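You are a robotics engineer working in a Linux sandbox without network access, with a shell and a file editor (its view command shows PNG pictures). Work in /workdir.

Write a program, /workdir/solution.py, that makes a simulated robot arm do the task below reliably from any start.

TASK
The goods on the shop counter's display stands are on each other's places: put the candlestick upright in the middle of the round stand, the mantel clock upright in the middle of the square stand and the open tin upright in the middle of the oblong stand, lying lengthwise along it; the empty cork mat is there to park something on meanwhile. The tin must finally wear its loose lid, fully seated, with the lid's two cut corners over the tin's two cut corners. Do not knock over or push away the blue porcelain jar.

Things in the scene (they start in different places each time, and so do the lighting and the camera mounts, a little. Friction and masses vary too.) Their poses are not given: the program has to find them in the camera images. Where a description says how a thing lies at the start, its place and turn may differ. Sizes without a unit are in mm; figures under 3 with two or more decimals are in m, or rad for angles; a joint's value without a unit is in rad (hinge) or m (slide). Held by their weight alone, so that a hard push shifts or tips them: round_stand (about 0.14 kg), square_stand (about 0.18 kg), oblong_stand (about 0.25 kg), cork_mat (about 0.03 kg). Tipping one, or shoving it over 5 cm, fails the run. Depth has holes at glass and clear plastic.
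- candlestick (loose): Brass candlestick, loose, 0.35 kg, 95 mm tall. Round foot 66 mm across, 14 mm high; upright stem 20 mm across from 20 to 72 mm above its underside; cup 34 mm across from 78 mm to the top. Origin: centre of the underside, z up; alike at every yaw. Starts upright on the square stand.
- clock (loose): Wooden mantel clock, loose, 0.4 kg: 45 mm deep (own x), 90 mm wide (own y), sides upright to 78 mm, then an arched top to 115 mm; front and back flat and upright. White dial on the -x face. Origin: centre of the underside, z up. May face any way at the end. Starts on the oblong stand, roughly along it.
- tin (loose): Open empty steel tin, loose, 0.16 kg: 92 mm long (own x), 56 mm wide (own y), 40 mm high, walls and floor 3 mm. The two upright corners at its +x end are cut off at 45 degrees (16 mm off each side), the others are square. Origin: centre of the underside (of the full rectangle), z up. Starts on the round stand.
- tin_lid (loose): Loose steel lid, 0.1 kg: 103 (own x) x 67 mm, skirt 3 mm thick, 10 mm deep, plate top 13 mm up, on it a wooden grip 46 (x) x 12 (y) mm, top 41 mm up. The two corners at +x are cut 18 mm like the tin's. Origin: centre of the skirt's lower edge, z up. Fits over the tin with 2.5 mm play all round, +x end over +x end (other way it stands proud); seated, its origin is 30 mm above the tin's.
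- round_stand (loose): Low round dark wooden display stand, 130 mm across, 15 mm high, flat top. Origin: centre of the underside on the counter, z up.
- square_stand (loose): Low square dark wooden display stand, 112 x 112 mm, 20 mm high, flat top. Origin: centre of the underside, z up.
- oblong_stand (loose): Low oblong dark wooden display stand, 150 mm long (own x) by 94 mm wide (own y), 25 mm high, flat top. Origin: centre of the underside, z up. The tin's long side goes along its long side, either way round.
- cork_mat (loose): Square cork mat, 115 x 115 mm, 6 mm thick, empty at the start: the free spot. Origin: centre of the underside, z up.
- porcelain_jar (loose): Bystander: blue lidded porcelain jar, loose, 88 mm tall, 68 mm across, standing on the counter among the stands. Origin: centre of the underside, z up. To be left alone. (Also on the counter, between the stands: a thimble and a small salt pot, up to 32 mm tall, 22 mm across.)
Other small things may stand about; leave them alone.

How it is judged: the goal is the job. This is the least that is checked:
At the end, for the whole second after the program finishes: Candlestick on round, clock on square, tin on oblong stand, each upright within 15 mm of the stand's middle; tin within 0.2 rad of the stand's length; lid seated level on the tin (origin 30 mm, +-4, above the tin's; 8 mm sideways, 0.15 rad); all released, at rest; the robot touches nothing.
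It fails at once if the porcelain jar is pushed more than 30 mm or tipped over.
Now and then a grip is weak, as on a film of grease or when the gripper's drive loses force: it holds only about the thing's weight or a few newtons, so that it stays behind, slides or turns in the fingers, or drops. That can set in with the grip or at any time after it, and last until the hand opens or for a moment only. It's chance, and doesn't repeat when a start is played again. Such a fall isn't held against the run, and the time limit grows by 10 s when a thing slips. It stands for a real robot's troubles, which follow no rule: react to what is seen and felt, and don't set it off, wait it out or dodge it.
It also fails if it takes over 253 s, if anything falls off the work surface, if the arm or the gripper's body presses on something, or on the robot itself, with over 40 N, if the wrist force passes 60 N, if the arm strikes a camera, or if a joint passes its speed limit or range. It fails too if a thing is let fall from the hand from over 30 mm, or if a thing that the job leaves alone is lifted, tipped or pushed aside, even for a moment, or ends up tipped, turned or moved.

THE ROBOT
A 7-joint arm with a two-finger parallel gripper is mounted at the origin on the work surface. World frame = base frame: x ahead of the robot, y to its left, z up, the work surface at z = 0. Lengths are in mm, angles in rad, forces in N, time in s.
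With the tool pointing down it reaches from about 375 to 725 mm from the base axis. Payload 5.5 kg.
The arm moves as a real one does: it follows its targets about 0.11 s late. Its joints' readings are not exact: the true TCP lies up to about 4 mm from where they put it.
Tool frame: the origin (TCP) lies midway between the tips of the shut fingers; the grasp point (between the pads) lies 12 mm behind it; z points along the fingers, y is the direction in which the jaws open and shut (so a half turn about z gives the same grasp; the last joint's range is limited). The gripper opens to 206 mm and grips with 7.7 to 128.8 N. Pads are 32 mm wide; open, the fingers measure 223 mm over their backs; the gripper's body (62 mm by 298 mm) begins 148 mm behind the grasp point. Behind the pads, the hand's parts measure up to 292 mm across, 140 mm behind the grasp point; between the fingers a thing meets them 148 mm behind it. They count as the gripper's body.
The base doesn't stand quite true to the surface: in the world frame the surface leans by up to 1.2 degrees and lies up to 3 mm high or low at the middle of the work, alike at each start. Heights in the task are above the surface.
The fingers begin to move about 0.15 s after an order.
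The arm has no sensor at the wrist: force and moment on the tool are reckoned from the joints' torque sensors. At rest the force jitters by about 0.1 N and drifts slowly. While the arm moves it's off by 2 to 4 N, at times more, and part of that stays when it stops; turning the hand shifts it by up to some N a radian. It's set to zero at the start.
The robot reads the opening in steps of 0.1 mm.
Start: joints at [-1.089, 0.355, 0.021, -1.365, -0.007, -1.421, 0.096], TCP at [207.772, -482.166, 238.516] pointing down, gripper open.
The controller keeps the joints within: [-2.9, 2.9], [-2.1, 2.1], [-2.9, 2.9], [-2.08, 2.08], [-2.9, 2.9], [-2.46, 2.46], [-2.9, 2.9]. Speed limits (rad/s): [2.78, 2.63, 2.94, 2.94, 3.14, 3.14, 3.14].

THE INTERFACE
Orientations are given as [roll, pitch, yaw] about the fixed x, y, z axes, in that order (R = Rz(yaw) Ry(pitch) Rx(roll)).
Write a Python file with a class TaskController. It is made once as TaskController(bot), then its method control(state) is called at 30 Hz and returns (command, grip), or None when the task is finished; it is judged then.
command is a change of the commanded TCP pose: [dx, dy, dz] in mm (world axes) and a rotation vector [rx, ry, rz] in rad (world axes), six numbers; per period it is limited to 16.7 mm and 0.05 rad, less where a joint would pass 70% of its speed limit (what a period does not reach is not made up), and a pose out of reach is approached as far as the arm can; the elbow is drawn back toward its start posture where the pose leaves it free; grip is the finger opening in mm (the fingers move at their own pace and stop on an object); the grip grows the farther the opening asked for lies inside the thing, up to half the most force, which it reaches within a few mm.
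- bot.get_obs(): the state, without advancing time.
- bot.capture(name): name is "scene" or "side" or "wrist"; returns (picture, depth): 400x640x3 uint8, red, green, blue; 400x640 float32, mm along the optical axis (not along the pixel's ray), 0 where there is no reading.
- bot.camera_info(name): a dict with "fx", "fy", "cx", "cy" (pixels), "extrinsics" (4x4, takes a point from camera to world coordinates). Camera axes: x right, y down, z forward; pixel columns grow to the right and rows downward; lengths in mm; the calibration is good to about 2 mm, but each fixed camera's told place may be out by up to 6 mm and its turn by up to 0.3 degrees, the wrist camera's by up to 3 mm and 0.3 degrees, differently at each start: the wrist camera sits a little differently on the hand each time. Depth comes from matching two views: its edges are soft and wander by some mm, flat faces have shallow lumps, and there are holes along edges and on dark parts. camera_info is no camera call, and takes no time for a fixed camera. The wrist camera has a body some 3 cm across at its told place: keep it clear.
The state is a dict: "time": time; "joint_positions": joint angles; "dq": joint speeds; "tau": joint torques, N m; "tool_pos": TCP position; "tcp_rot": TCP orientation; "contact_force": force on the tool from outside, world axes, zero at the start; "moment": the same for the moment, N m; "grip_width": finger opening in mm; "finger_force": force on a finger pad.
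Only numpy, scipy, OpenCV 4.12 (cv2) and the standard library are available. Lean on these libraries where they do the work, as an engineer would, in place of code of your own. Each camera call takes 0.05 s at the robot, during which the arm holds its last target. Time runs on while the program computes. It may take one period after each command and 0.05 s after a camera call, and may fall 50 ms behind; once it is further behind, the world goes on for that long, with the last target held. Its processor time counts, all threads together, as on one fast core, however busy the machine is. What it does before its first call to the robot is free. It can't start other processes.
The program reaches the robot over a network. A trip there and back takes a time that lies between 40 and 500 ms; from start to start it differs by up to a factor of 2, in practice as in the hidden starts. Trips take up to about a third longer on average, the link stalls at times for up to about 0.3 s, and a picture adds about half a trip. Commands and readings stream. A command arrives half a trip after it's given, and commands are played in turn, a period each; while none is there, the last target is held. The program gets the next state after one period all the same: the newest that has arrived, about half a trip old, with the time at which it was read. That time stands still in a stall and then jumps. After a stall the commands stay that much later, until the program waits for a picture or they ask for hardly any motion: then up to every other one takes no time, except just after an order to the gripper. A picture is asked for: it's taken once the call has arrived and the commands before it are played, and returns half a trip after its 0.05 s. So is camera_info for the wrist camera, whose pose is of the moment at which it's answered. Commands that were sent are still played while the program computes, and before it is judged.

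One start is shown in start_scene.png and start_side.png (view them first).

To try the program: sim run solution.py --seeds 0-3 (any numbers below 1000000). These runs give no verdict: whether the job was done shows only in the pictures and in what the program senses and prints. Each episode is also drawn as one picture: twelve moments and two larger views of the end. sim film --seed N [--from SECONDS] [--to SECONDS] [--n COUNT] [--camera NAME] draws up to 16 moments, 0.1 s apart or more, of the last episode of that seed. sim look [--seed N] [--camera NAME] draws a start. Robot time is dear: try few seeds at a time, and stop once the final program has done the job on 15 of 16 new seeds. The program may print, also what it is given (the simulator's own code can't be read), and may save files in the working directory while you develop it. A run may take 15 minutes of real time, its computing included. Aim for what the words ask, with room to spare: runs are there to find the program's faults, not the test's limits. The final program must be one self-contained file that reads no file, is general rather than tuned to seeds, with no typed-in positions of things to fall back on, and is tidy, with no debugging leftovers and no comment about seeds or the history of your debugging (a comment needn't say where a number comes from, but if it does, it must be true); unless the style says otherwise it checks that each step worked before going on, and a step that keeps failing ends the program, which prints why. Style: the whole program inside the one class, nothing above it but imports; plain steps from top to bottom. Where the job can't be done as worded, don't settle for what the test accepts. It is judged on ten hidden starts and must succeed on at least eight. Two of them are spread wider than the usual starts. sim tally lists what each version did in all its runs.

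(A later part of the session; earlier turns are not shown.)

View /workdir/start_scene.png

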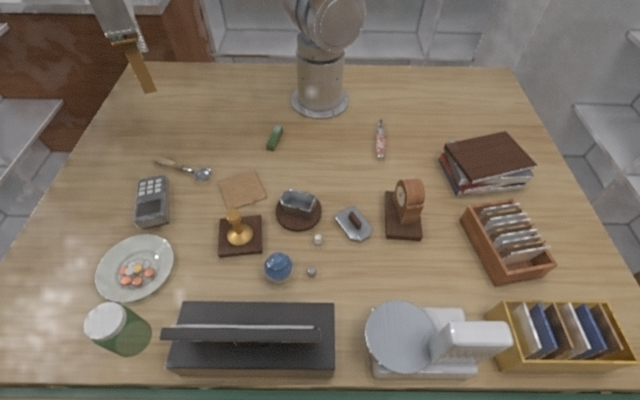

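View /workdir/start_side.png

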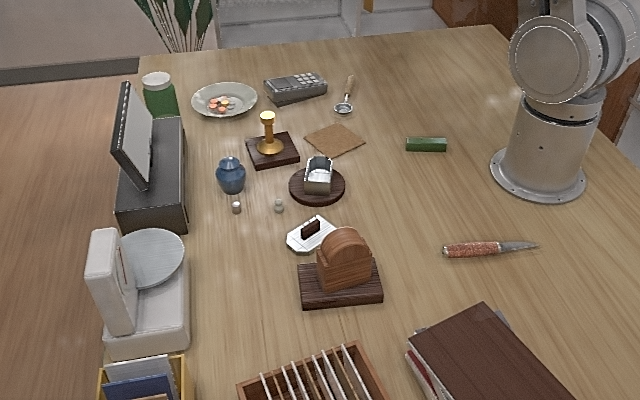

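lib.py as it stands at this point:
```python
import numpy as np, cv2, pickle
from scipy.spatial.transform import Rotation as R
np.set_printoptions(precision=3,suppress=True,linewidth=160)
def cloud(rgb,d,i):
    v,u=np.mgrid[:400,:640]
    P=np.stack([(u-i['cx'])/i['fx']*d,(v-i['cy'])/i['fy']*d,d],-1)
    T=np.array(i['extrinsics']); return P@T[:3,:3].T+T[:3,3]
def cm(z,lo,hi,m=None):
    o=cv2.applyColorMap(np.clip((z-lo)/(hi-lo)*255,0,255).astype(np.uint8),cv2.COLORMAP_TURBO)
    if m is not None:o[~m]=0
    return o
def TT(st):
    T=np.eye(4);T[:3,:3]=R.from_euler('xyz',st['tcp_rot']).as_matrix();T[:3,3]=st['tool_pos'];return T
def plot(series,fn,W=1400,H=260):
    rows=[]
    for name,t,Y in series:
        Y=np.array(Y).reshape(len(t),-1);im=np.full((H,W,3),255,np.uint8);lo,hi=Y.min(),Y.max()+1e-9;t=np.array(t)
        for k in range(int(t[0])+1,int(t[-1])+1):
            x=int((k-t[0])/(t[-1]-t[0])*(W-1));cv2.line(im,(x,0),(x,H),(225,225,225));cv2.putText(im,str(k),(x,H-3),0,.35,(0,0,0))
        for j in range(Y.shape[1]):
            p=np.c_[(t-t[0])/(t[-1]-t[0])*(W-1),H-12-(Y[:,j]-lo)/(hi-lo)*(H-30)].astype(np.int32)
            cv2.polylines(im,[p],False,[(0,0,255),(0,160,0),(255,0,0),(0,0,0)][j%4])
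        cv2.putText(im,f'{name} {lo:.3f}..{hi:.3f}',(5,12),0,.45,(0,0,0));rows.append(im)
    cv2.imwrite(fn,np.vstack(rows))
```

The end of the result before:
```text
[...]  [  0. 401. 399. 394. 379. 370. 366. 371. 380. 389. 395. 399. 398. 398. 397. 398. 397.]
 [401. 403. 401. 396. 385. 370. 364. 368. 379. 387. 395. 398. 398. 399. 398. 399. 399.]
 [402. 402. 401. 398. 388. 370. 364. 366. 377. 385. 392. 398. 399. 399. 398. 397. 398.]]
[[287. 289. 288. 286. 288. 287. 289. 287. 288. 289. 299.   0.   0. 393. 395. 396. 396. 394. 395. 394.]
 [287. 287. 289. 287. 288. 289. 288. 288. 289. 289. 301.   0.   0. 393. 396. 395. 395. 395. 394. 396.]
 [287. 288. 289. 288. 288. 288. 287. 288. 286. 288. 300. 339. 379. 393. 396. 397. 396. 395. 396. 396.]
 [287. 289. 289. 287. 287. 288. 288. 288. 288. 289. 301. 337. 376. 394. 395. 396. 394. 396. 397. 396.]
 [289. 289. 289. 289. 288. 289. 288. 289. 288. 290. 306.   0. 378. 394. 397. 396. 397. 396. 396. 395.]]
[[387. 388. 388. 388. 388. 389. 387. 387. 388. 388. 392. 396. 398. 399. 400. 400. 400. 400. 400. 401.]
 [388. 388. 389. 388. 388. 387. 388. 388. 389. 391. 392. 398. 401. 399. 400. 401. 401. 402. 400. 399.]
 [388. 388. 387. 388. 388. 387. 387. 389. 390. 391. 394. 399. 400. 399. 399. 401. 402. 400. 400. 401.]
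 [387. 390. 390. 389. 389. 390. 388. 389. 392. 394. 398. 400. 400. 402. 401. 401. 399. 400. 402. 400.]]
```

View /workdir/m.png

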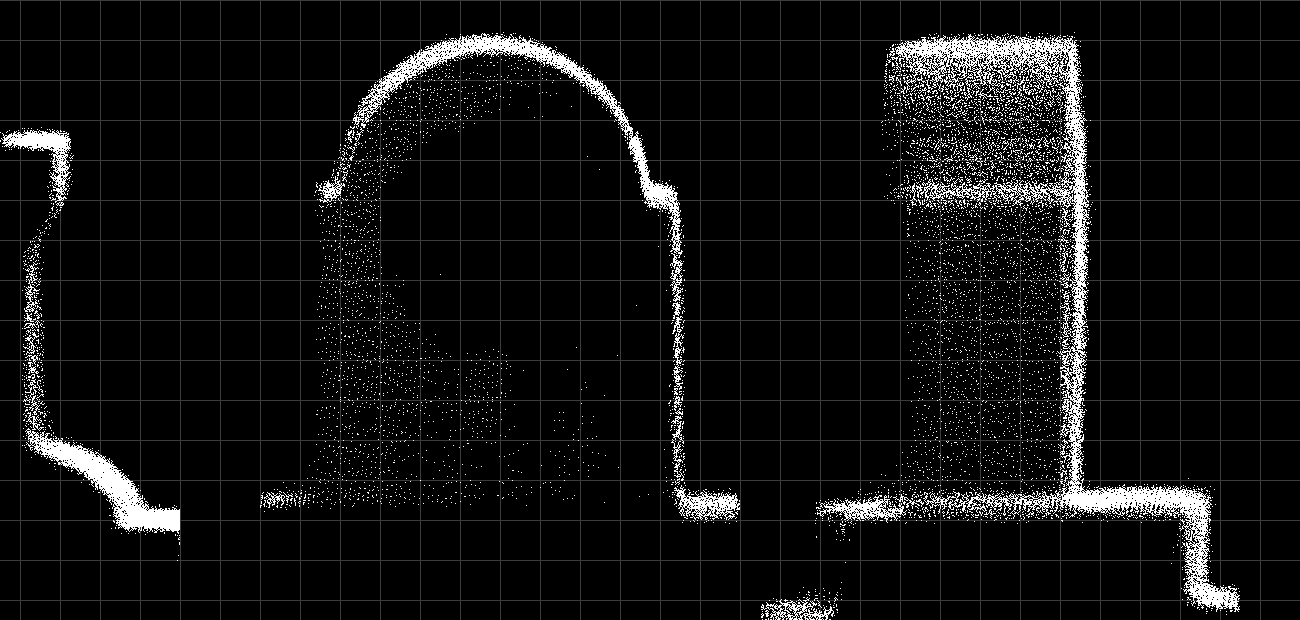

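```bash
cd /workdir; cat > solution.py <<'E'
import itertools
from types import SimpleNamespace

import cv2
import numpy as np
from scipy import ndimage, sparse
from scipy.spatial import ConvexHull
from scipy.spatial.transform import Rotation


class TaskController:
    """Puts the shop's goods on their own stands and the lid on the tin.

    Poses are 4x4 matrices in the counter frame: the world frame, levelled so that the counter is
    z = 0. A thing is located by drawing its model's depth picture and fitting that to the wrist
    camera's. Steps that take time are generators, which yield one command per period.
    """

    RATE = 30                  # commands per second
    TRIES = 5                  # per transfer
    LOOK_HEIGHT = 175          # of the TCP, clear of everything within reach
    HOVER = 12                 # gap under a thing before it is set down
    HEADROOM = 18              # gap under a thing while it is carried
    LEG = 130                  # longest carry between two looks at the thing in the hand
    REACH = (375, 725)
    WRIST_TURN = 2.55          # largest yaw of the tool against its bearing from the base
    CELL, CORNER, GRID = 3.0, np.array([240.0, -540.0]), (250, 360)     # the height maps
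    STANDS = {"round_stand": 15, "square_stand": 20, "oblong_stand": 25, "cork_mat": 6}
    # Height of a thing's origin over the origin of what it is put on.
    SEAT = {**STANDS, "tin": 30}
    # Grips from above: fingertip height over the thing's origin, its width, opening beforehand.
    # They are deep, so that a thing that slides stays between the fingers.
    GRIPS = {"candlestick": (26, 34, 70), "clock": (42, 45, 76),
             "tin": (8, 56, 84), "tin_lid": (19, 12, 60)}

    def __init__(self, bot):
        self.bot = bot
        self.state = bot.get_obs()
        self.aim = self.sensed_tool()          # commanded TCP pose, in the world frame
        self.level = np.eye(4)                 # world frame -> counter frame
        self.opening = self.state["grip_width"]
        self.where = {}                        # name -> pose
        self.held = None                       # pose of the gripped thing in the tool frame
        self.corners = self.build_models()
        self.planes = {name: [np.unique(ConvexHull(part).equations.round(5), axis=0) for part in parts]
                       for name, parts in self.corners.items()}
        self.steps = self.job()

    def control(self, state):
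        self.state = state
        try:
            return next(self.steps), self.opening
        except StopIteration:
            return None
        except RuntimeError as reason:
            print(f"Giving up: {reason}")
            return None

    # ------------------------------------------------------------------ the job

    def job(self):
        yield from self.survey()
        yield from self.transfer("tin", "cork_mat")
        yield from self.transfer("candlestick", "round_stand")
        yield from self.transfer("clock", "square_stand")
        yield from self.transfer("tin", "oblong_stand")
        yield from self.transfer("tin_lid", "tin")
        print("Done: the goods are on their stands and the lid is on the tin.")

    def survey(self):
        """Find every thing of the job and map whatever else stands on the counter."""
        overview = self.bot.capture("scene")[1], self.bot.camera_info("scene")
        self.calibrate_wrist_camera()
        self.opening = 0
        pictures = []
        for y in (-220, 0, 220):
            yield from self.move(self.tool_down(520, y, 260, 0))
            pictures.append(self.take_picture())
        heights = self.height_map(np.vstack([self.solid_points(p.points, p.depth, p.valid) for p in pictures]))

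        def nearest(pose):
            return min(pictures, key=lambda p: np.linalg.norm(p.eye[:2] - pose[:2, 3]))

        for name in (*self.STANDS, "tin_lid"):
            self.where[name] = self.match_outline(name, heights)
        for name, stand in (("candlestick", "square_stand"), ("clock", "oblong_stand"), ("tin", "round_stand")):
            self.where[name] = self.where[stand] @ self.pose((0, 0, self.SEAT[stand]))
        for name in reversed(self.where):
            turns = [0] if name in self.STANDS or name == "candlestick" else np.arange(12) * np.pi / 6
            guesses = [self.where[name] @ self.pose(yaw=turn) for turn in turns]
            if not self.locate(name, nearest(guesses[0]), guesses):
                raise RuntimeError(f"the {name} is not to be found")

        self.clutter = np.where(heights > 5, heights, 0)
        for name, pose in self.where.items():
            self.clutter[self.spread(self.model_map({name: pose}), 10) > 0] = 0
        depth, camera = overview
        points = self.transform(self.level @ camera["extrinsics"], self.pixel_rays(camera) * depth[..., None])
        points = self.solid_points(points, depth, depth > 0)
        beyond = points[(points[:, 0] > self.REACH[1] + 50) & (points[:, 2] > 50)]
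        self.clutter = np.maximum(self.clutter, self.height_map(beyond))

    def transfer(self, name, base):
        """Put a thing on its base; after a slip or a poor placing, look for it and try again."""
        for _ in range(self.TRIES):
            grip, goal = self.choose_grip(name, base)
            yield from self.look_at(name, self.where[name] @ grip)
            grip, goal = self.choose_grip(name, base)
            if (yield from self.pick_up(name, grip)) and (yield from self.carry(name, self.where[base] @ goal)):
                yield from self.set_down(name, base, goal)
            yield from self.let_go(name)
            picture = yield from self.look_at(name, self.tool())
            if self.is_in_place(name, base, picture):
                return
            print(f"{self.state['time']:.0f} s: the {name} is not yet in place on the {base}.")
        raise RuntimeError(f"the {name} is not on the {base} after {self.TRIES} tries")

    def look_at(self, name, tool):
        """Locate a thing from above the given tool pose."""
        self.opening = self.GRIPS[name][2]
        yield from self.move(self.overhead(tool))
        picture = self.take_picture()
        if not self.locate(name, picture) and not self.locate(name, picture, self.stray_guesses(name, picture)):
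            raise RuntimeError(f"the {name} is lost from sight")
        return picture

    def choose_grip(self, name, base):
        """The grip (tool in the thing's frame) and goal (thing in the base's frame) that suit best."""
        count = 12 if name == "candlestick" else 2
        grips = [self.tool_down(0, 0, self.GRIPS[name][0], 2 * np.pi * k / count) for k in range(count)]
        count = {"round_stand": 12, "square_stand": 4, "cork_mat": 4, "oblong_stand": 2, "tin": 1}[base]
        goals = [self.pose((0, 0, self.SEAT[base]), yaw=2 * np.pi * k / count) for k in range(count)]
        if base == "cork_mat":          # across the arm, from where the wrist can turn it either way round
            goals.sort(key=lambda goal: abs(np.cos(self.wrist_turn(self.where[base] @ goal))))
            goals = goals[:2]
        if base == "oblong_stand":      # the way round that asks the lesser turn of the lid
            lid = self.wrist_turn(self.where["tin_lid"])
            goals = [max(goals, key=lambda goal: np.cos(self.wrist_turn(self.where[base] @ goal) - lid))]

        obstacles = self.ground(name)
        options = []
        for grip, goal in itertools.product(grips, goals):
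            tools = self.where[name] @ grip, self.where[base] @ goal @ grip
            start, end = map(self.wrist_turn, tools)
            room = min(self.hand_room(tool, self.GRIPS[name][2], obstacles) for tool in tools)
            if max(abs(start), abs(end)) < self.WRIST_TURN and room > 2:
                cost = abs(end - start) + 0.6 * (abs(start) + abs(end)) + 0.3 * abs(start - self.wrist_turn(self.tool()))
                options.append((cost - 0.1 * min(room, 20), grip, goal))
        if not options:
            raise RuntimeError(f"no grip takes the {name} to the {base}")
        return min(options, key=lambda option: option[0])[1:]

    def pick_up(self, name, grip):
        """Grip a thing and lift it a little. True if it came along."""
        tool = self.where[name] @ grip
        width = self.GRIPS[name][1]
        yield from self.move(tool @ self.pose((0, 0, self.LOOK_HEIGHT * -1 + tool[2, 3])), settle=False)
        yield from self.move(tool @ self.pose((0, 0, -12)), speed=200, settle=False)
        if not (yield from self.move(tool, speed=30, stop=self.bump_sensor(12))):
            return False
        yield from self.work_fingers(width - 4)
        if abs(self.state["grip_width"] - width) > 3 or self.state["finger_force"] < 1:
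            return False
        self.held = np.linalg.inv(self.tool()) @ self.where[name]
        yield from self.move(self.pose((0, 0, self.HEADROOM)) @ self.tool(), speed=60, settle=False)
        return self.still_held(name, self.take_picture())

    def carry(self, name, goal):
        """Take the held thing low over the counter to above its goal. True if it stayed in the grip."""
        route = self.plan_route(name, goal)
        for leg in route:
            tools = [pose @ np.linalg.inv(self.held) for pose in leg]
            yield from self.follow(tools, speed=190, stop=self.grip_sensor())
            if leg is route[-1]:
                yield from self.settle()
            self.picture = self.take_picture()
            if not self.still_held(name, self.picture):
                return False
        return True

    def set_down(self, name, base, goal):
        """Line the held thing up with its base, both seen in one picture, and lower it."""
        self.relocate_base(base, self.picture)
        tool = self.where[base] @ goal @ np.linalg.inv(self.held)
        drop = self.HOVER + (10 if base == "tin" else 0)
        yield from self.move(self.pose((0, 0, drop - 6)) @ tool, speed=40)
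        yield from self.move(self.pose((0, 0, -0.5)) @ tool, speed=14, stop=self.bump_sensor(6))

    def let_go(self, name):
        """Open the hand, with the thing resting on something, and draw back."""
        if self.held is not None:
            self.where[name] = self.tool() @ self.held
            yield from self.lower_to_ground(name)
        self.held = None
        yield from self.work_fingers(self.GRIPS[name][2])
        tool = self.tool()
        yield from self.move(tool @ self.pose((0, 0, tool[2, 3] - self.LOOK_HEIGHT)), speed=200, settle=False)

    def lower_to_ground(self, name):
        """Set a thing that still hangs in the hand on the nearest clear, flat spot."""
        ground = self.ground(name)
        if self.gap_below(name, ground) < 3:
            return
        radius = self.radius(name) + 4
        highest, lowest = self.spread(ground, radius), -self.spread(-ground, radius)
        flat = (highest == lowest) & (highest <= max(self.STANDS.values())) & self.within_reach()
        spots = self.cell_centres()[flat]
        best = np.linalg.norm(spots - self.where[name][:2, 3], axis=1).argmin()
        rest = self.pose((*spots[best], highest[flat][best]), yaw=self.yaw(self.where[name]))
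        tool = rest @ np.linalg.inv(self.held)
        yield from self.move(self.pose((0, 0, max(self.tool()[2, 3] - tool[2, 3], 0))) @ tool, speed=100, settle=False)
        self.still_held(name, self.take_picture())
        if self.held is not None:
            tool = self.pose((0, 0, -max(self.gap_below(name, ground) - 1, 0))) @ self.tool()
            yield from self.move(tool, speed=25, stop=self.bump_sensor(6))
            self.where[name] = self.tool() @ self.held

    # ------------------------------------------------------------------ checks

    def still_held(self, name, picture):
        """Locate the thing in the hand. True if it has kept its place between the fingers."""
        before = self.held
        self.where[name] = picture.tool @ before
        slid = [self.pose((0, 0, -drop)) @ self.where[name] for drop in (0, 12, 24, 36)]
        seen = self.locate(name, picture, slid)
        if not seen or self.state["grip_width"] < self.opening + 1:
            self.held = None
            print(f"{self.state['time']:.0f} s: the {name} has dropped from the hand.")
            return False
        self.held = np.linalg.inv(picture.tool) @ self.where[name]
        shift = np.linalg.inv(before) @ self.held
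        if abs(shift[2, 3]) > 5 or self.tilt(shift) > 0.1:
            print(f"{self.state['time']:.0f} s: the {name} has slipped in the hand.")
            return False
        return True

    def is_in_place(self, name, base, picture):
        self.relocate_base(base, picture)
        offset = np.linalg.inv(self.where[base]) @ self.where[name]
        aside, turn = np.hypot(*offset[:2, 3]), self.yaw(offset)
        if abs(offset[2, 3] - self.SEAT[base]) > 2.5 or self.tilt(offset) > 0.05:
            return False
        if base == "tin":
            return aside < 5 and abs(turn) < 0.1
        if base == "oblong_stand":
            return aside < 7 and abs(np.sin(turn)) < 0.08
        return aside < (20 if base == "cork_mat" else 7)

    def bump_sensor(self, limit):
        calm = np.array(self.state["contact_force"])
        return lambda: np.linalg.norm(self.state["contact_force"] - calm) > limit

    def grip_sensor(self):
        firm = self.state["finger_force"]
        return lambda: self.state["finger_force"] < 0.5 * firm

    # ------------------------------------------------------------------ planning

    def plan_route(self, name, goal):
        """Legs (lists of the thing's poses) that go round what stands in the way, and stay low."""
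        start, ground, radius = self.where[name], self.ground(name), self.radius(name)
        below = self.spread(ground, radius + 6)
        cost = 1 + ndimage.gaussian_filter(below / 8 + 12.0 * (self.spread(self.clutter, radius + 12) > 0), 3)
        cost = (cost + 200 * ~self.within_reach())[::3, ::3]
        index = np.arange(cost.size).reshape(cost.shape)
        pairs = [(index[1:], index[:-1], 1), (index[:, 1:], index[:, :-1], 1),
                 (index[1:, 1:], index[:-1, :-1], 2 ** 0.5), (index[1:, :-1], index[:-1, 1:], 2 ** 0.5)]
        graph = sum(sparse.coo_array(((cost.flat[a.ravel()] + cost.flat[b.ravel()]) * length, (a.ravel(), b.ravel())),
                                     shape=(cost.size, cost.size)) for a, b, length in pairs)
        first, last = (index[tuple(np.array(self.cell(pose[:3, 3])) // 3)] for pose in (start, goal))
        onward = sparse.csgraph.dijkstra(graph, directed=False, indices=last, return_predecessors=True)[1]
        nodes = [first]
        while nodes[-1] != last:
            nodes.append(onward[nodes[-1]])
        path = self.cell_centres()[::3, ::3].reshape(-1, 2)[nodes[1:-1]]
        path = np.vstack([start[:2, 3], path, goal[:2, 3]])
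        path[1:-1] = ndimage.gaussian_filter1d(path, 1.2, axis=0, mode="nearest")[1:-1]

        turns = np.linspace(*(self.wrist_turn(pose @ np.linalg.inv(self.held)) for pose in (start, goal)), len(path))
        yaws = np.arctan2(path[:, 1], path[:, 0]) + turns
        yaws += self.yaw(goal) - yaws[-1]
        poses = [self.pose((*xy, 0), yaw=yaw) for xy, yaw in zip(path, yaws)]
        obstacles = self.spread(ground, 7)
        needed = np.array([-min(self.hand_room(pose @ np.linalg.inv(self.held), self.opening + 4, obstacles),
                                -obstacles[self.model_map({name: pose}) > 0].max()) for pose in poses])
        smooth = ndimage.uniform_filter1d(ndimage.maximum_filter1d(needed, 7), 5, mode="nearest")
        for pose, z in zip(poses, smooth + self.HEADROOM):
            pose[2, 3] = z
        poses.append(self.pose((*goal[:2, 3], max(goal[2, 3], ground[self.model_map({name: goal}) > 0].max()) + self.HOVER), yaw=self.yaw(goal)))
        length = np.linalg.norm(np.diff(path, axis=0), axis=1).sum()
        return [[poses[k] for k in leg] for leg in np.array_split(range(len(poses)), max(1, int(np.ceil(length / self.LEG))))]

    def hand_room(self, tool, opening, obstacles):
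        """The least height of the fingertips and the gripper's body over the obstacles."""
        tips = [(x, side * (opening / 2 + y), z) for x in (-20, -10, 0, 10, 20) for y in (0, 7, 14)
                for side in (-1, 1) for z in (0, -30)]
        body = [(x, y, -150) for x in range(-40, 41, 10) for y in range(-160, 161, 10)]
        points = self.transform(tool, np.array(tips + body))
        return (points[:, 2] - obstacles[self.cell(points)]).min()

    def gap_below(self, name, ground):
        underside = self.corners[name][0]
        points = self.transform(self.where[name], np.vstack([underside * (k, k, 1) for k in (1, 0.5, 0)]))
        return (points[:, 2] - ground[self.cell(points)]).min()

    def ground(self, name):
        """Height map of everything but the named thing."""
        return np.maximum(self.clutter, self.model_map({k: v for k, v in self.where.items() if k != name}))

    def model_map(self, poses):
        heights = np.zeros(self.GRID, np.float32)
        parts = [self.transform(pose, part) for name, pose in poses.items() for part in self.corners[name]]
        for part in sorted(parts, key=lambda part: part[:, 2].max()):
            outline = cv2.convexHull(np.column_stack(self.cell(part)[::-1]).astype(np.int32))
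            cv2.fillConvexPoly(heights, outline, float(part[:, 2].max()))
        return heights

    def height_map(self, points):
        """Highest point per cell; -1 where nothing was seen."""
        heights = np.full(self.GRID, -1, np.float32)
        np.maximum.at(heights, self.cell(points), np.maximum(points[:, 2], 0))
        heights[[0, -1]] = heights[:, [0, -1]] = -1
        return heights

    def spread(self, heights, radius):
        size = 2 * round(radius / self.CELL) + 1
        return cv2.dilate(heights, cv2.getStructuringElement(cv2.MORPH_ELLIPSE, (size, size)))

    def cell(self, points):
        index = np.rint((points[..., :2] - self.CORNER) / self.CELL).astype(int).clip(0, np.array(self.GRID) - 1)
        return index[..., 0], index[..., 1]

    def cell_centres(self):
        return np.moveaxis(np.indices(self.GRID), 0, -1) * self.CELL + self.CORNER

    def within_reach(self):
        distance = np.linalg.norm(self.cell_centres(), axis=-1)
        return (distance > self.REACH[0]) & (distance < self.REACH[1])

    def radius(self, name):
        return np.linalg.norm(np.vstack(self.corners[name])[:, :2], axis=1).max()

    # ------------------------------------------------------------------ seeing

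    def calibrate_wrist_camera(self):
        """Read the camera's mount, and correct it sideways so that the open pads lie evenly."""
        self.camera = self.bot.camera_info("wrist")
        self.rays = self.pixel_rays(self.camera)
        self.mount = np.linalg.inv(self.aim) @ self.camera["extrinsics"]
        depth = self.bot.capture("wrist")[1]
        x, y, z = self.transform(self.mount, self.rays * depth[..., None])[depth > 0].T
        pads = y[(abs(x) < 9) & (abs(z + 40) < 30) & (abs(abs(y) - self.opening / 2) < 10)]
        self.mount[1, 3] -= (np.median(pads[pads > 0]) + np.median(pads[pads < 0])) / 2

    def take_picture(self):
        """A wrist depth picture with the hand masked out; levels the counter frame by it."""
        depth = self.bot.capture("wrist")[1]
        self.state = self.bot.get_obs()
        local = self.transform(self.mount, self.rays * depth[..., None])
        x, y, z = np.moveaxis(local, -1, 0)
        half = self.state["grip_width"] / 2
        hand = (z < -125) | ((abs(x) < 24) & (z < 4) & (abs(y) > half + 2) & (abs(y) < half + 16))
        hand = cv2.morphologyEx((hand & (depth > 0)).astype(np.uint8), cv2.MORPH_CLOSE, np.ones((3, 3)))
        hand = cv2.morphologyEx(hand, cv2.MORPH_OPEN, np.ones((3, 3)))
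        valid = (depth > 0) & (cv2.dilate(hand, np.ones((11, 11))) == 0)

        tool = self.sensed_tool()
        floor = self.transform(tool, local[::4, ::4][valid[::4, ::4]])
        design = np.column_stack([floor[:, :2] - tool[:2, 3], np.ones(len(floor))])
        misfit = self.transform(self.level, floor)[:, 2]
        for band in (15, 8, 4, 2.5, 2):
            near = abs(misfit) < band
            plane = np.linalg.lstsq(design[near], floor[near, 2], rcond=None)[0]
            misfit = floor[:, 2] - design @ plane
        self.level = (self.pose((*tool[:2, 3], 0), roll=-plane[1], pitch=plane[0])
                      @ self.pose((-tool[0, 3], -tool[1, 3], -plane[2])))

        tool = self.level @ tool
        camera = tool @ self.mount
        return SimpleNamespace(depth=depth, valid=valid, tool=tool, camera=camera, eye=camera[:3, 3],
                               points=self.transform(tool, local))

    @staticmethod
    def solid_points(points, depth, valid):
        """The points of a picture without those smeared across depth edges."""
        filled = np.where(valid, depth, cv2.medianBlur(depth, 3))
        step = cv2.morphologyEx(filled, cv2.MORPH_GRADIENT, np.ones((3, 3)))
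        return points[valid & (step < 0.03 * depth)]

    def match_outline(self, name, heights):
        """Rough pose of a flat-topped thing: its outline at its own height, with lower ground round it."""
        parts, size = self.corners[name], 71
        top = parts[0][:, 2].max()
        evidence = np.select([heights < 0, heights < top - 2.5, heights < top + 3], [0, -1, 1], 0).astype(np.float32)
        distance = np.linalg.norm(self.cell_centres(), axis=-1)
        allowed = (distance > self.REACH[0] - 40) & (distance < self.REACH[1] + 40)
        for other, pose in self.where.items():
            allowed &= self.model_map({other: pose}) == 0
        best = (-np.inf, None)
        for yaw in np.arange(0, np.pi, np.pi / 24):
            outline = self.transform(self.pose(yaw=yaw), parts[0])[:, 1::-1] / self.CELL + size // 2
            face = cv2.fillConvexPoly(np.zeros((size, size), np.float32), cv2.convexHull(np.rint(outline).astype(np.int32)), 1)
            rim = self.spread(face, 15) - self.spread(face, 3)
            score = np.where(allowed, cv2.filter2D(evidence, -1, face / face.sum() - rim / rim.sum()), -np.inf)
            if score.max() > best[0]:
                best = score.max(), self.pose((*self.cell_centres().reshape(-1, 2)[score.argmax()], 0), yaw=yaw)
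        return best[1]

    def stray_guesses(self, name, picture):
        """Poses to start from for a thing that has fallen: at the largest blob nothing else explains."""
        others = self.spread(self.ground(name), 6)
        points = picture.points
        stray = picture.valid & (points[..., 2] > others[self.cell(points)] + 6) & (points[..., 2] < 160)
        stray &= np.linalg.norm(points[..., :2] - self.where[name][:2, 3], axis=-1) < 200
        labels, count = ndimage.label(ndimage.binary_opening(stray))
        if not count:
            return []
        blob = points[labels == np.bincount(labels[labels > 0]).argmax()]
        corners = np.vstack(self.corners[name])
        guesses = []
        for yaw in np.arange(12) * np.pi / 6:
            turned = self.transform(self.pose(yaw=yaw), corners)
            middle = blob[:, :2].mean(0) - (turned.min(0) + turned.max(0))[:2] / 2
            guesses.append(self.pose((*middle, np.percentile(blob[:, 2], 98) - turned[:, 2].max()), yaw=yaw))
        return guesses

    def relocate_base(self, base, picture):
        """Locate a stand anew. The tin, hidden under its lid, is placed by way of its stand."""
        stand = "oblong_stand" if base == "tin" else base
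        offset = np.linalg.inv(self.where[stand]) @ self.where[base]
        if not self.locate(stand, picture):
            raise RuntimeError(f"the {stand} is no longer where it was")
        self.where[base] = self.where[stand] @ offset

    def locate(self, name, picture, guesses=None):
        """Fit a thing's model to a picture, from the best of the guesses. True if they agree."""
        guesses = [self.where[name]] if guesses is None else guesses
        if not guesses:
            return False
        coarse = self.window(name, picture, guesses, 3)
        pose = min((self.fit(name, coarse, guess, 7) for guess in guesses), key=lambda fit: fit[1])[0]
        fine = self.window(name, picture, [pose], 1)
        pose = self.fit(name, fine, pose, 5)[0]
        drawn = self.draw(name, pose, fine)
        shown = (drawn > fine.backdrop) & fine.valid
        agreement = np.mean(abs(self.misfit(name, pose, fine)[shown[fine.valid]]) < 4) if shown.sum() > 300 else 0
        if agreement > 0.6:
            self.where[name] = pose
        self.agreement = agreement
        return agreement > 0.6

    def window(self, name, picture, poses, stride):
        """The part of a picture round a thing, with the counter and the other things drawn behind."""
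        corners = np.vstack([self.transform(np.linalg.inv(picture.camera) @ pose, np.vstack(self.corners[name])) for pose in poses])
        pixels = corners[:, :2] / corners[:, 2:] * self.camera["fx"] + (self.camera["cx"], self.camera["cy"])
        left, top = (pixels.min(0) - 8 * stride).astype(int).clip(0, (620, 380))
        right, bottom = (pixels.max(0) + 8 * stride).astype(int).clip(20, (640, 400))
        crop = np.s_[top:bottom:stride, left:right:stride]
        valid = picture.valid[crop]
        view = SimpleNamespace(stride=stride, eye=picture.eye, valid=valid, depth=picture.depth[crop],
                               rays=(self.rays[crop].reshape(-1, 3) @ picture.camera[:3, :3].T).T.astype(np.float32))
        view.backdrop = (-view.rays[2] / np.float32(view.eye[2])).reshape(valid.shape)
        for other, pose in self.where.items():
            if other != name and np.linalg.norm(pose[:2, 3] - poses[0][:2, 3]) < 250:
                view.backdrop = np.maximum(view.backdrop, self.draw(other, pose, view))
        return view

    def draw(self, name, pose, view):
        """Inverse depth of a thing's model in each pixel of a view; 0 where the ray misses it."""
        eye = self.transform(np.linalg.inv(pose), view.eye)
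        nearness = np.zeros(view.rays.shape[1], np.float32)
        for planes in self.planes[name]:
            outside = planes[:, :3] @ eye + planes[:, 3]
            crossing = (planes[:, :3] @ pose[:3, :3].T / -outside[:, None]).astype(np.float32) @ view.rays
            enter, leave = crossing[outside > 0].min(0), crossing[outside < 0].max(0)
            nearness = np.maximum(nearness, enter * (enter > leave))
        return nearness.reshape(view.valid.shape)

    def misfit(self, name, pose, view):
        """Drawn minus seen depth, the drawing swollen and softened as the camera's pictures are."""
        depth = 1 / np.maximum(self.draw(name, pose, view), view.backdrop)
        if view.stride == 1:
            depth = cv2.GaussianBlur(cv2.erode(depth, cv2.getStructuringElement(cv2.MORPH_CROSS, (3, 3))), (0, 0), 0.8)
            return (depth - view.depth)[view.valid]
        return cv2.GaussianBlur((depth - view.depth).clip(-40, 40) * view.valid, (0, 0), 1.3)[view.valid]

    def fit(self, name, view, pose, rounds):
        """Robust Gauss-Newton on the misfit. Returns the pose and its cost."""
        free = [0, 1] if name in self.STANDS else [0, 1, 2, 3, 4]
        if name not in ("candlestick", "round_stand"):
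            free.append(5)
        probes = (np.diag([0.7, 0.7, 0.7, 0.015, 0.015, 0.015]) * view.stride)[free]
        scale = 3.0 * view.stride
        for _ in range(rounds):
            misfit = self.misfit(name, pose, view)
            slopes = np.array([self.misfit(name, pose @ self.pose(p[:3], *p[3:]), view)
                               - self.misfit(name, pose @ self.pose(-p[:3], *-p[3:]), view) for p in probes]) / 2
            weighted = slopes / (scale ** 2 + misfit ** 2 + (slopes[:2] ** 2).sum(0))
            step = -np.linalg.solve(weighted @ slopes.T + 0.01 * np.eye(len(free)), weighted @ misfit).clip(-3, 3)
            change = step @ probes
            pose = pose @ self.pose(change[:3], *change[3:])
            if abs(step).max() < 0.1:
                break
        return pose, np.log1p((self.misfit(name, pose, view) / 3) ** 2).sum()

    @staticmethod
    def pixel_rays(camera):
        v, u = np.mgrid[:400, :640]
        return np.dstack([(u - camera["cx"]) / camera["fx"], (v - camera["cy"]) / camera["fy"], np.ones(u.shape)])

    @staticmethod
    def build_models():
        """Each thing as convex parts, given by their corners; the part it stands on comes first."""
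        def prism(outline, bottom, top):
            return np.array([(x, y, z) for x, y in outline for z in (bottom, top)], float)

        def oblong(length, width, cut=0):
            x, y = length / 2, width / 2
            return [(-x, -y), (x - cut, -y), (x, cut - y), (x, y - cut), (x - cut, y), (-x, y)]

        def lathe(*rings, sides=16):
            angles = np.arange(sides) * 2 * np.pi / sides
            return np.array([(r * np.cos(a), r * np.sin(a), z) for r, z in rings for a in angles])

        outer, inner = oblong(92, 56, 16), oblong(86, 50, 14.2)
        walls = [prism([outer[k - 1], outer[k], inner[k], inner[k - 1]], 0, 40) for k in range(6)]
        arch = [(x, 38 * np.cos(a), 77 + 38 * np.sin(a)) for x in (-22.5, 22.5) for a in np.linspace(0, np.pi, 11)]
        return {
            "round_stand": [lathe((65, 0), (65, 15), sides=32)],
            "square_stand": [prism(oblong(112, 112), 0, 20)],
            "oblong_stand": [prism(oblong(150, 94), 0, 25)],
            "cork_mat": [prism(oblong(115, 115), 0, 6)],
            "candlestick": [lathe((33, 0), (33, 3), (22, 14), (9, 19)), lathe((9, 19), (9, 78), sides=8),
                            lathe((17, 78), (17, 95))],
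            "clock": [prism(oblong(45, 90), 0, 78), np.array(arch)],
            "tin": [prism(outer, 0, 3), *walls],
            "tin_lid": [prism(oblong(103, 67, 18), 0, 13), prism(oblong(46, 12), 13, 41)],
        }

    # ------------------------------------------------------------------ moving

    def move(self, tool, speed=300, stop=None, settle=True):
        """Go straight to a tool pose. False if stop() cut the move short."""
        arrived = yield from self.follow([tool], speed, stop)
        if arrived and settle:
            arrived = yield from self.settle(stop)
        return arrived

    def follow(self, tools, speed, stop=None):
        """Go through tool poses, starting and ending gently. False if stop() cut the move short."""
        knots = np.array([(*tool[:3, 3], *Rotation.from_matrix(tool[:3, :3] * (1, -1, -1)).as_euler("xyz")[:2],
                           self.wrist_turn(tool)) for tool in (self.level @ self.aim, *tools)])
        change = np.diff(knots, axis=0)
        spans = np.maximum(np.linalg.norm(change[:, :3], axis=1) / speed, np.linalg.norm(change[:, 3:], axis=1) / 1.1)
        times = np.r_[0, np.cumsum(spans + 1e-6)]
        ramp = round(self.RATE * np.clip(speed / 450, 0.2, 0.6))
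        pace = np.convolve(np.ones(int(times[-1] * self.RATE) + 1), np.hanning(ramp + 2))
        for moment in np.cumsum(pace) / pace.sum() * times[-1]:
            if stop and stop():
                return False
            x, y, z, roll, pitch, turn = (np.interp(moment, times, column) for column in knots.T)
            aim = np.linalg.inv(self.level) @ self.pose((x, y, z), np.pi + roll, pitch, np.arctan2(y, x) + turn)
            command = np.r_[aim[:3, 3] - self.aim[:3, 3], Rotation.from_matrix(aim[:3, :3] @ self.aim[:3, :3].T).as_rotvec()]
            self.aim = aim
            yield command
        return True

    def settle(self, stop=None):
        """Wait until the arm is at rest on its target. False if stop() came first."""
        calm = 0
        for _ in range(3 * self.RATE):
            if stop and stop():
                return False
            error = np.linalg.norm(self.state["tool_pos"] - self.aim[:3, 3])
            calm = calm + 1 if error < 1.2 else 0
            if calm == 4:
                return True
            yield np.zeros(6)
        if error > 6:
            raise RuntimeError(f"the arm stays {error:.0f} mm short of its target")
        return True

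    def work_fingers(self, opening):
        """Open or close gently, and wait until the fingers have come to rest."""
        start = self.opening
        for self.opening in np.linspace(start, opening, int(abs(opening - start) / 4) + 2):
            yield np.zeros(6)
        widths = []
        for _ in range(2 * self.RATE):
            widths.append((self.state["time"], self.state["grip_width"]))
            recent = [width for time, width in widths if time > self.state["time"] - 0.15]
            if len(recent) > 3 and np.ptp(recent) < 0.3 and abs(recent[-1] - start) > 5:
                return
            yield np.zeros(6)

    # ------------------------------------------------------------------ geometry

    def sensed_tool(self):
        return self.pose(self.state["tool_pos"], *self.state["tcp_rot"])

    def tool(self):
        return self.level @ self.sensed_tool()

    def tool_down(self, x, y, z, yaw):
        return self.pose((x, y, z), roll=np.pi, yaw=yaw)

    def overhead(self, tool):
        return self.tool_down(*tool[:2, 3], self.LOOK_HEIGHT, self.yaw(tool))

    def wrist_turn(self, pose):
        """A pose's yaw against its bearing from the base, which is what the last joint takes up."""
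        return (self.yaw(pose) - np.arctan2(pose[1, 3], pose[0, 3]) + np.pi) % (2 * np.pi) - np.pi

    @staticmethod
    def yaw(pose):
        return np.arctan2(pose[1, 0], pose[0, 0])

    @staticmethod
    def tilt(pose):
        return np.arccos(np.clip(pose[2, 2], -1, 1))

    @staticmethod
    def pose(position=(0, 0, 0), roll=0, pitch=0, yaw=0):
        matrix = np.eye(4)
        matrix[:3, :3] = Rotation.from_euler("xyz", (roll, pitch, yaw)).as_matrix()
        matrix[:3, 3] = position
        return matrix

    @staticmethod
    def transform(pose, points):
        return points @ pose[:3, :3].T + pose[:3, 3]
E
cat > off.py <<'E'
import os; os.environ['OPENBLAS_NUM_THREADS']='1'
from lib import *
import time,sys
from solution import TaskController as C
cv2.setNumThreads(1)
def fmt(T): return '%7.1f %7.1f %6.1f | %6.3f %6.3f %6.3f'%(*T[:3,3],*R.from_matrix(T[:3,:3]).as_euler('xyz'))
class Bot:
    def __init__(s,out): s.out=out; s.k=2; s.st=out[2][4]
    def get_obs(s): return s.st
    def capture(s,n):
        if n=='scene': return s.out[0][1:3]
        o=s.out[s.k]; T=o[3]['extrinsics']@np.linalg.inv(s.X)
        s.st=dict(o[4],tool_pos=T[:3,3],tcp_rot=R.from_matrix(T[:3,:3]).as_euler('xyz')); return o[1:3]
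    def camera_info(s,n): return s.out[0][3] if n=='scene' else dict(s.out[2][3],extrinsics=TT(s.out[2][4])@s.X)
class D(C):
    def move(s,t,**k):
        s.bot.k={-220:2,0:3,220:4}[t[1,3]]; return; yield
    def locate(s,n,p,g=None):
        t=time.process_time();r=C.locate(s,n,p,g);print('%13s'%n,fmt(s.where[n]),'%.2f %.2fs'%(s.agreement,time.process_time()-t));return r
if __name__=='__main__':
 ims=[]
 for f in ('s331248','s331265'):
    out,log=pickle.load(open('d/%s.pkl'%f,'rb'))
    b=Bot(out);b.X=np.linalg.inv(TT(out[13][4]))@out[13][3]['extrinsics'];c=D(b)
    t=time.process_time();list(c.survey());print(time.process_time()-t,c.mount[:3,3])
    ims.append(np.hstack([cm(c.clutter,0,150),cm(c.ground('x'),0,150)]))
    for n in c.where:
      for b.k in range(5,13):
        p=c.take_picture() if np.linalg.norm(out[b.k][4]['tool_pos'][:2]+[40,0]-c.where[n][:2,3])<150 else None
        if p: c.locate(n,p)
    for n,s in (("tin","cork_mat"),("candlestick","round_stand"),('clock','square_stand')):
      t=time.process_time();g,go=c.choose_grip(n,s);c.held=np.linalg.inv(g);t1=time.process_time();r=c.plan_route(n,c.where[s]@go);print(t1-t,time.process_time()-t1,[[int(p[2,3]) for p in l] for l in r])
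      for l in r:
        for p in l: ims[-1][:,360:][c.cell(p[:3,3])]=255
 cv2.imwrite('m.png',cv2.resize(np.vstack(ims),None,fx=2,fy=2,interpolation=0))
E
python3 off.py
```

View /workdir/m.png

```text
          tin   472.9   -69.3   13.5 | -0.035  0.023  0.246 0.75 1.01s
        clock   659.7   179.5   23.9 | -0.031  0.053  1.574 0.88 0.54s
  candlestick   565.6  -226.5   19.4 |  0.003 -0.012  1.440 0.82 0.05s
      tin_lid   697.8   -82.0   -1.3 | -0.001  0.002  1.230 0.90 0.45s
     cork_mat   480.5   134.0    0.0 |  0.000  0.000  1.213 0.99 0.03s
 oblong_stand   664.0   177.9    0.0 |  0.000  0.000  0.020 0.78 0.02s
 square_stand   556.5  -224.8    0.0 |  0.000  0.000  1.487 0.92 0.03s
  round_stand   475.9   -61.8    0.0 |  0.000  0.000  0.000 0.89 0.02s
3.754464364 [  85.569   -0.338 -256.769]
  round_stand   474.7   -63.0    0.0 |  0.000  0.000  0.000 0.89 0.03s
  round_stand   475.1   -62.4    0.0 |  0.000  0.000  0.000 0.85 0.04s
  round_stand   475.8   -61.1    0.0 |  0.000  0.000  0.000 0.90 0.03s
 square_stand   556.2  -224.8    0.0 |  0.000  0.000  1.483 0.91 0.03s
 square_stand   557.3  -224.1    0.0 |  0.000  0.000  1.485 0.90 0.03s
 oblong_stand   664.0   180.1    0.0 |  0.000  0.000  0.027 0.88 0.03s
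 oblong_stand   663.0   178.9    0.0 |  0.000  0.000  0.037 0.73 0.03s
     cork_mat   480.0   132.2    0.0 |  0.000  0.000  1.217 0.98 0.03s
     cork_mat   480.9   133.3    0.0 |  0.000  0.000  1.218 0.99 0.02s
     cork_mat   481.1   136.7    0.0 |  0.000  0.000  1.223 0.85 0.04s
      tin_lid   698.4   -82.4   -0.9 | -0.001  0.000  1.222 0.91 0.08s
  candlestick   565.5  -227.5   19.8 | -0.005 -0.007  1.440 0.88 0.10s
  candlestick   566.8  -227.1   19.7 | -0.015  0.005  1.440 0.89 0.07s
        clock   659.5   186.9   23.9 | -0.020 -0.008  1.585 0.85 0.07s
        clock   659.0   185.0   23.8 | -0.021  0.017  1.570 0.86 0.07s
          tin   473.2   -70.4   13.4 | -0.039  0.000  0.210 0.88 0.15s
          tin   473.1   -67.9   13.8 | -0.002 -0.002  0.217 0.79 0.17s
          tin   472.4   -66.3   13.6 |  0.049  0.023  0.212 0.86 0.12s
0.006702523000000404 0.1574030569999998 [[33, 33, 33, 33, 33, 33, 33, 33, 33, 33, 33, 33, 33], [33, 33, 33, 33, 31, 29, 27, 25, 24, 24, 24, 18]]
Traceback (most recent call last):
  File "/workdir/off.py", line 32, in <module>
    t=time.process_time();g,go=c.choose_grip(n,s);c.held=np.linalg.inv(g);t1=time.process_time();r=c.plan_route(n,c.where[s]@go);print(t1-t,time.process_time()-t1,[[int(p[2,3]) for p in l] for l in r])
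                               ~~~~~~~~~~~~~^^^^^
  File "/workdir/solution.py", line 150, in choose_grip
    raise RuntimeError(f"no grip takes the {name} to the {base}")
RuntimeError: no grip takes the candlestick to the round_stand
```

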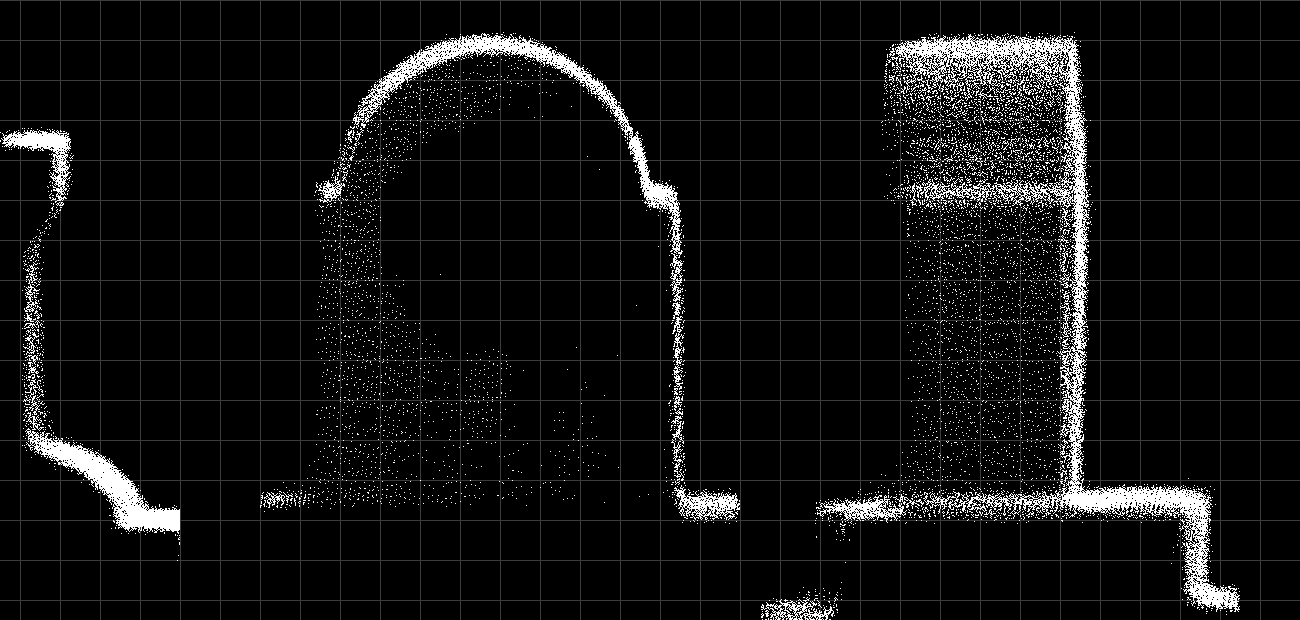

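```bash
cd /workdir; cat > off2.py <<'E'
from off import *
class Q(D):
    locate=C.locate
    mode=(1,.8,0)
    def misfit(s,name,pose,view):
        if view.stride>1: return C.misfit(s,name,pose,view)
        d=1/np.maximum(s.draw(name,pose,view),view.backdrop)
        e,sg,k=s.mode
        K=[cv2.getStructuringElement(cv2.MORPH_CROSS,(3,3)),np.ones((3,3))][k%2]
        er=cv2.erode(d,K)
        if k>=2:
            lap=cv2.dilate(d,K)+er-2*d
            er=np.where(np.abs(lap)>4,er,d)
        d=cv2.GaussianBlur(d+e*(er-d),(0,0),sg)
        s.last=(d-view.depth)*view.valid;s.obs=view.depth
        return (d-view.depth)[view.valid]
cases=[]
for f in ('s331248','s331265'):
    out,log=pickle.load(open('d/%s.pkl'%f,'rb'))
    b=Bot(out);b.X=np.linalg.inv(TT(out[13][4]))@out[13][3]['extrinsics'];c=Q(b);list(c.survey())
    for n in ('tin','tin_lid','clock','candlestick'):
      for b.k in range(5,13):
        if np.linalg.norm(out[b.k][4]['tool_pos'][:2]+[40,0]-c.where[n][:2,3])<170: cases.append((c,n,c.take_picture(),c.where[n].copy()))
for mode in [(1,.8,0),(0,.8,0),(.5,.8,0),(.5,.6,0),(.3,.8,1),(.5,.8,1),(.5,1.1,0),(1,.8,2),(.5,.8,2),(1,.8,3)]:
    Q.mode=mode;res={};ims=[]
    for c,n,p,g in cases:
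        c.locate(n,p,[g]);T=c.where[n];res.setdefault(n,[]).append((c.tilt(T),T[2,3],np.log1p((c.last/2)**2).mean()))
        ims.append(cv2.resize(cm(c.last[:100,:100],-10,10),(200,200),interpolation=0))
    print(mode,*[np.mean(v,0) for v in res.values()])
    if mode in((1,.8,0),(0,.8,0),(.5,.8,0)): globals().setdefault('rows',[]).append(np.hstack(ims[:8]))
cv2.imwrite('m.png',np.vstack(rows))
E
python3 off2.py
```

View /workdir/m.png

```text
(1, 0.8, 0) [ 0.028 13.614  0.751] [ 0.002 -0.892  0.361] [ 0.019 24.258  0.745] [ 0.006 20.159  0.471]
(0, 0.8, 0) [ 0.007 14.822  0.521] [ 0.004 -0.184  0.216] [ 0.012 25.074  0.558] [ 0.008 20.945  0.372]
(0.5, 0.8, 0) [ 0.016 14.141  0.591] [ 0.005 -0.56   0.253] [ 0.013 24.648  0.615] [ 0.007 20.543  0.407]
(0.5, 0.6, 0) [ 0.014 14.161  0.608] [ 0.004 -0.578  0.257] [ 0.013 24.637  0.615] [ 0.007 20.566  0.404]
(0.3, 0.8, 1) [ 0.014 14.26   0.57 ] [ 0.006 -0.457  0.236] [ 0.013 24.8    0.596] [ 0.007 20.592  0.401]
(0.5, 0.8, 1) [ 0.023 13.941  0.646] [ 0.005 -0.645  0.275] [ 0.015 24.632  0.637] [ 0.006 20.378  0.436]
(0.5, 1.1, 0) [ 0.017 14.191  0.6  ] [ 0.006 -0.546  0.26 ] [ 0.015 24.702  0.651] [ 0.006 20.501  0.417]
(1, 0.8, 2) [ 0.019 14.148  0.676] [ 0.003 -0.594  0.336] [ 0.016 24.8    0.704] [ 0.006 20.755  0.487]
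(0.5, 0.8, 2) [ 0.011 14.498  0.57 ] [ 0.006 -0.387  0.246] [ 0.014 24.92   0.609] [ 0.007 20.842  0.418]
(1, 0.8, 3) [ 0.026 13.912  0.797] [ 0.004 -0.662  0.383] [ 0.016 24.766  0.748] [ 0.006 20.599  0.552]
```

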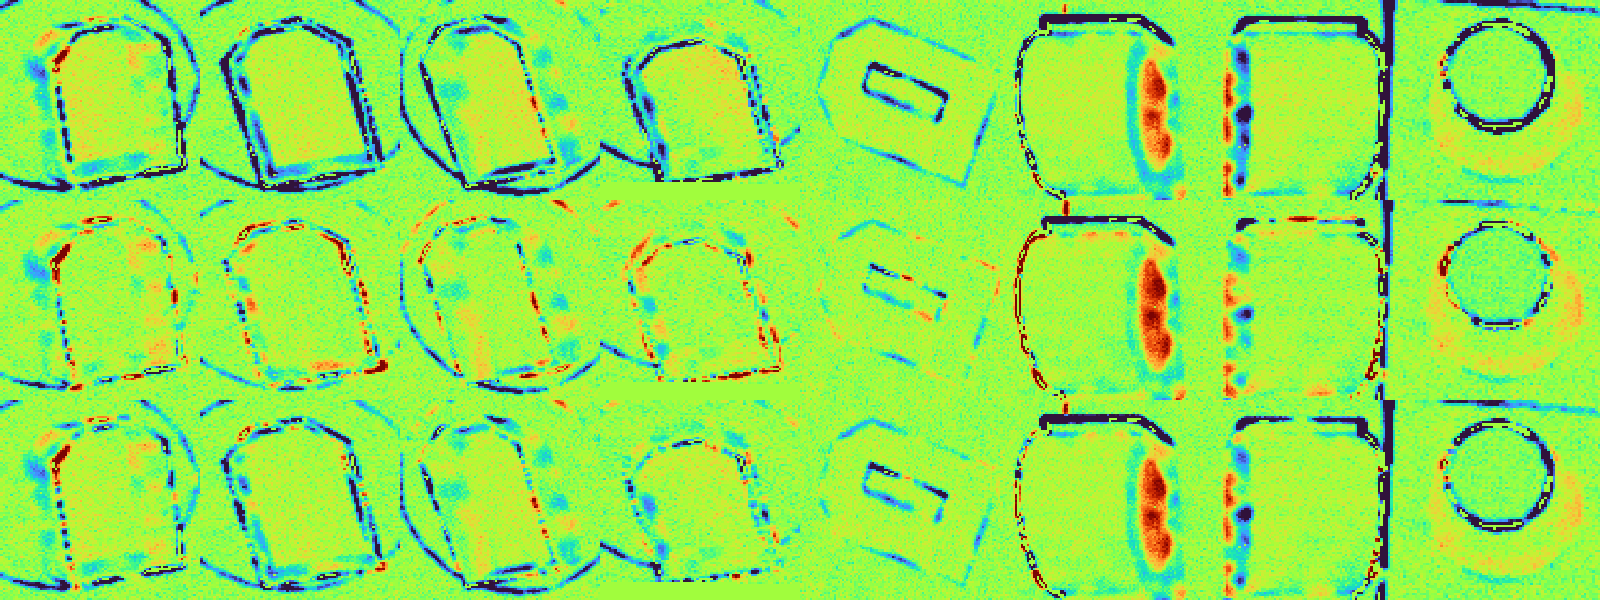

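```bash
cd /workdir; python3 - <<'E'
s=open('solution.py').read()
s=s.replace('''            depth = cv2.GaussianBlur(cv2.erode(depth, cv2.getStructuringElement(cv2.MORPH_CROSS, (3, 3))), (0, 0), 0.8)
            return (depth - view.depth)[view.valid]''','''            return (cv2.GaussianBlur(depth, (0, 0), 0.8) - view.depth)[view.valid]''').replace("swollen and softened","softened")
open('solution.py','w').write(s)
E
cat > tail.py <<'E'

import pickle, time as _t
Base=TaskController
def fmt(T): return '%6.1f %6.1f %5.1f |%6.3f %6.3f %6.3f'%(*T[:3,3],*Rotation.from_matrix(T[:3,:3]).as_euler('xyz'))
class TaskController(Base):
    VERBOSE=True
    def __init__(s,bot):
        s.log=[];s.pics=[];s.txt=[];Base.__init__(s,bot)
    def say(s,*a):
        s.txt.append('%6.1f '%s.state['time']+' '.join(map(str,a)))
    def control(s,st):
        try: r=Base.control(s,st)
        except Exception:
            import traceback;traceback.print_exc();r=None
        s.log.append((st,s.aim.copy(),s.opening))
        if r is None or len(s.log)%300==0:
            tag='%d'%(s.camera['fx']*1000)
            open('d/r%s.txt'%tag,'w').write('\n'.join(s.txt)+'\n')
            if r is None:
                print('tag',tag,'end',st['time'],'maxq',np.abs([l[0]['joint_positions'] for l in s.log]).max(0).round(2))
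                pickle.dump((s.log,s.pics,getattr(s,'clutter',None),s.mount,s.camera),open('d/r%s.pkl'%tag,'wb'))
        return r
    def take_picture(s):
        p=Base.take_picture(s); s.pics.append((s.state,p.depth,p.valid,p.tool,p.camera,dict(s.where),s.held)); return p
    def locate(s,n,p,*a,**k):
        t=_t.process_time();r=Base.locate(s,n,p,*a,**k)
        s.say('  p%d %12s'%(len(s.pics)-1,n),fmt(s.where[n]),r,'%.2f %.2fs'%(getattr(s,'agreement',0),_t.process_time()-t));return r
    def still_held(s,n,p):
        r=Base.still_held(s,n,p)
        s.say('     held',r,fmt(s.pose(roll=np.pi)@s.held) if s.held is not None else None,'w %.1f f %.1f'%(s.state['grip_width'],s.state['finger_force']));return r
    def is_in_place(s,n,b,p):
        r=Base.is_in_place(s,n,b,p);o=np.linalg.inv(s.where[b])@s.where[n];s.say('PLACED',n,b,r,fmt(o));print('  %5.1f'%s.state['time'],n,b,r,fmt(o));return r
    def set_down(s,*a):
        s.say('set_down',s.state['contact_force'].round(1));r=yield from Base.set_down(s,*a);s.say('down',r,s.state['contact_force'].round(1),fmt(s.tool()@s.held) if s.held is not None else None);return r
    def pick_up(s,*a):
        s.say('pick',a[0]);r=yield from Base.pick_up(s,*a);s.say('picked',r,s.state['grip_width'],s.state['finger_force']);return r
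E
cat > go.sh <<'E'
cd /workdir; cat solution.py tail.py $2 > dev.py; sim run dev.py --seeds $1
E
sh go.sh 1; cat d/r*.txt
```

```text
seed 1: stopped at 57.05 s: the force at the wrist passed 60 N (57.05 s, 2.07 s of it while the program computed)
  peaks (forces smoothed over 0.04 s; joint_speed as a share of its limit): {'wrist_N': 65.71, 'joint_speed': 0.3}
  printed:
       32.7 tin cork_mat True   -1.2   -0.4   5.7 |-0.000  0.015  0.001
       51.9 candlestick round_stand True    0.4    0.5  15.5 |-0.007 -0.003  1.571
seed 1 drawn, picture: /workdir/pics/film_4_1.png
1 run
  11.4   p2          tin  474.1  -67.5  14.8 | 0.005  0.001  0.206 True 0.86 1.14s
  11.4   p2        clock  666.5  179.6  25.6 |-0.125  0.063  1.589 True 0.84 0.54s
  11.4   p2  candlestick  566.6 -226.9  20.7 |-0.011 -0.001  1.441 True 0.86 0.12s
  11.4   p2      tin_lid  697.5  -81.8  -0.4 |-0.002  0.004  1.234 True 0.98 0.50s
  11.4   p2     cork_mat  481.5  133.4   0.0 | 0.000  0.000  1.211 True 1.00 0.02s
  11.4   p2 oblong_stand  664.2  177.6   0.0 | 0.000  0.000  0.037 True 0.85 0.03s
  11.4   p2 square_stand  557.2 -224.9   0.0 | 0.000  0.000  1.481 True 0.96 0.02s
  11.4   p2  round_stand  475.6  -61.3   0.0 | 0.000  0.000  0.000 True 0.95 0.02s
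  15.6   p3          tin  474.0  -67.8  14.8 | 0.010  0.003  0.215 True 0.89 0.14s
  15.6 pick tin
  20.8   p4          tin  476.0  -68.1  32.4 |-0.011 -0.005  0.216 True 0.92 0.52s
  20.8      held True    1.2   -0.4  -7.8 |-0.023 -0.005  0.001 w 55.7 f 64.3
  20.8 picked True 55.747 64.28112030029297
  22.6   p5          tin  473.8   27.2  34.4 | 0.007 -0.004  0.705 True 0.91 0.44s
  22.6      held True    1.2   -0.4  -7.7 |-0.021 -0.009  0.000 w 55.7 f 64.3
  25.5   p6          tin  482.1  133.0  19.6 |-0.007  0.000  1.211 True 0.92 0.46s
  25.5      held True    1.1   -0.4  -7.8 |-0.023 -0.004  0.000 w 55.7 f 64.3
  25.5 set_down [-1.4  7.  -1.8]
  25.5   p6     cork_mat  482.1  131.1   0.0 | 0.000  0.000  1.215 True 0.87 0.04s
  28.5 down None [ 0.2  6.3 -0.2]  482.9  130.9   6.2 |-0.001 -0.002  1.215
  32.7   p7          tin  481.3  130.8   5.7 |-0.000  0.015  1.212 True 0.88 0.17s
  32.7   p7     cork_mat  481.3  132.1   0.0 | 0.000  0.000  1.211 True 0.97 0.05s
  32.7 PLACED tin cork_mat True   -1.2   -0.4   5.7 |-0.000  0.015  0.001
  36.1   p8  candlestick  567.1 -226.6  20.6 |-0.007 -0.009  1.441 True 0.91 0.05s
  36.1 pick candlestick
  41.4   p9  candlestick  568.7 -228.4  38.6 |-0.009 -0.001  1.409 True 0.90 0.18s
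  41.4      held True   -0.1   -0.6 -27.1 | 0.003  0.009  1.538 w 31.8 f 64.4
  41.4 picked True 31.779000000000003 64.40045526614995
  43.1   p10  candlestick  516.2 -144.6  39.1 | 0.010 -0.007  1.470 True 0.90 0.22s
  43.1      held True   -0.4   -0.3 -27.0 | 0.008  0.003  1.537 w 31.8 f 64.4
  45.5   p11  candlestick  476.5  -62.1  28.3 |-0.013  0.006  1.568 True 0.90 0.22s
  45.5      held True    0.0   -0.7 -27.1 | 0.001  0.009  1.535 w 31.8 f 64.4
  45.5 set_down [ 2.   3.8 -3.1]
  45.5   p11  round_stand  476.9  -62.0   0.0 | 0.000  0.000  0.000 True 0.98 0.03s
  47.7 down None [3.3 3.8 5.7]  477.1  -62.4  15.1 |-0.001  0.000  1.571
```

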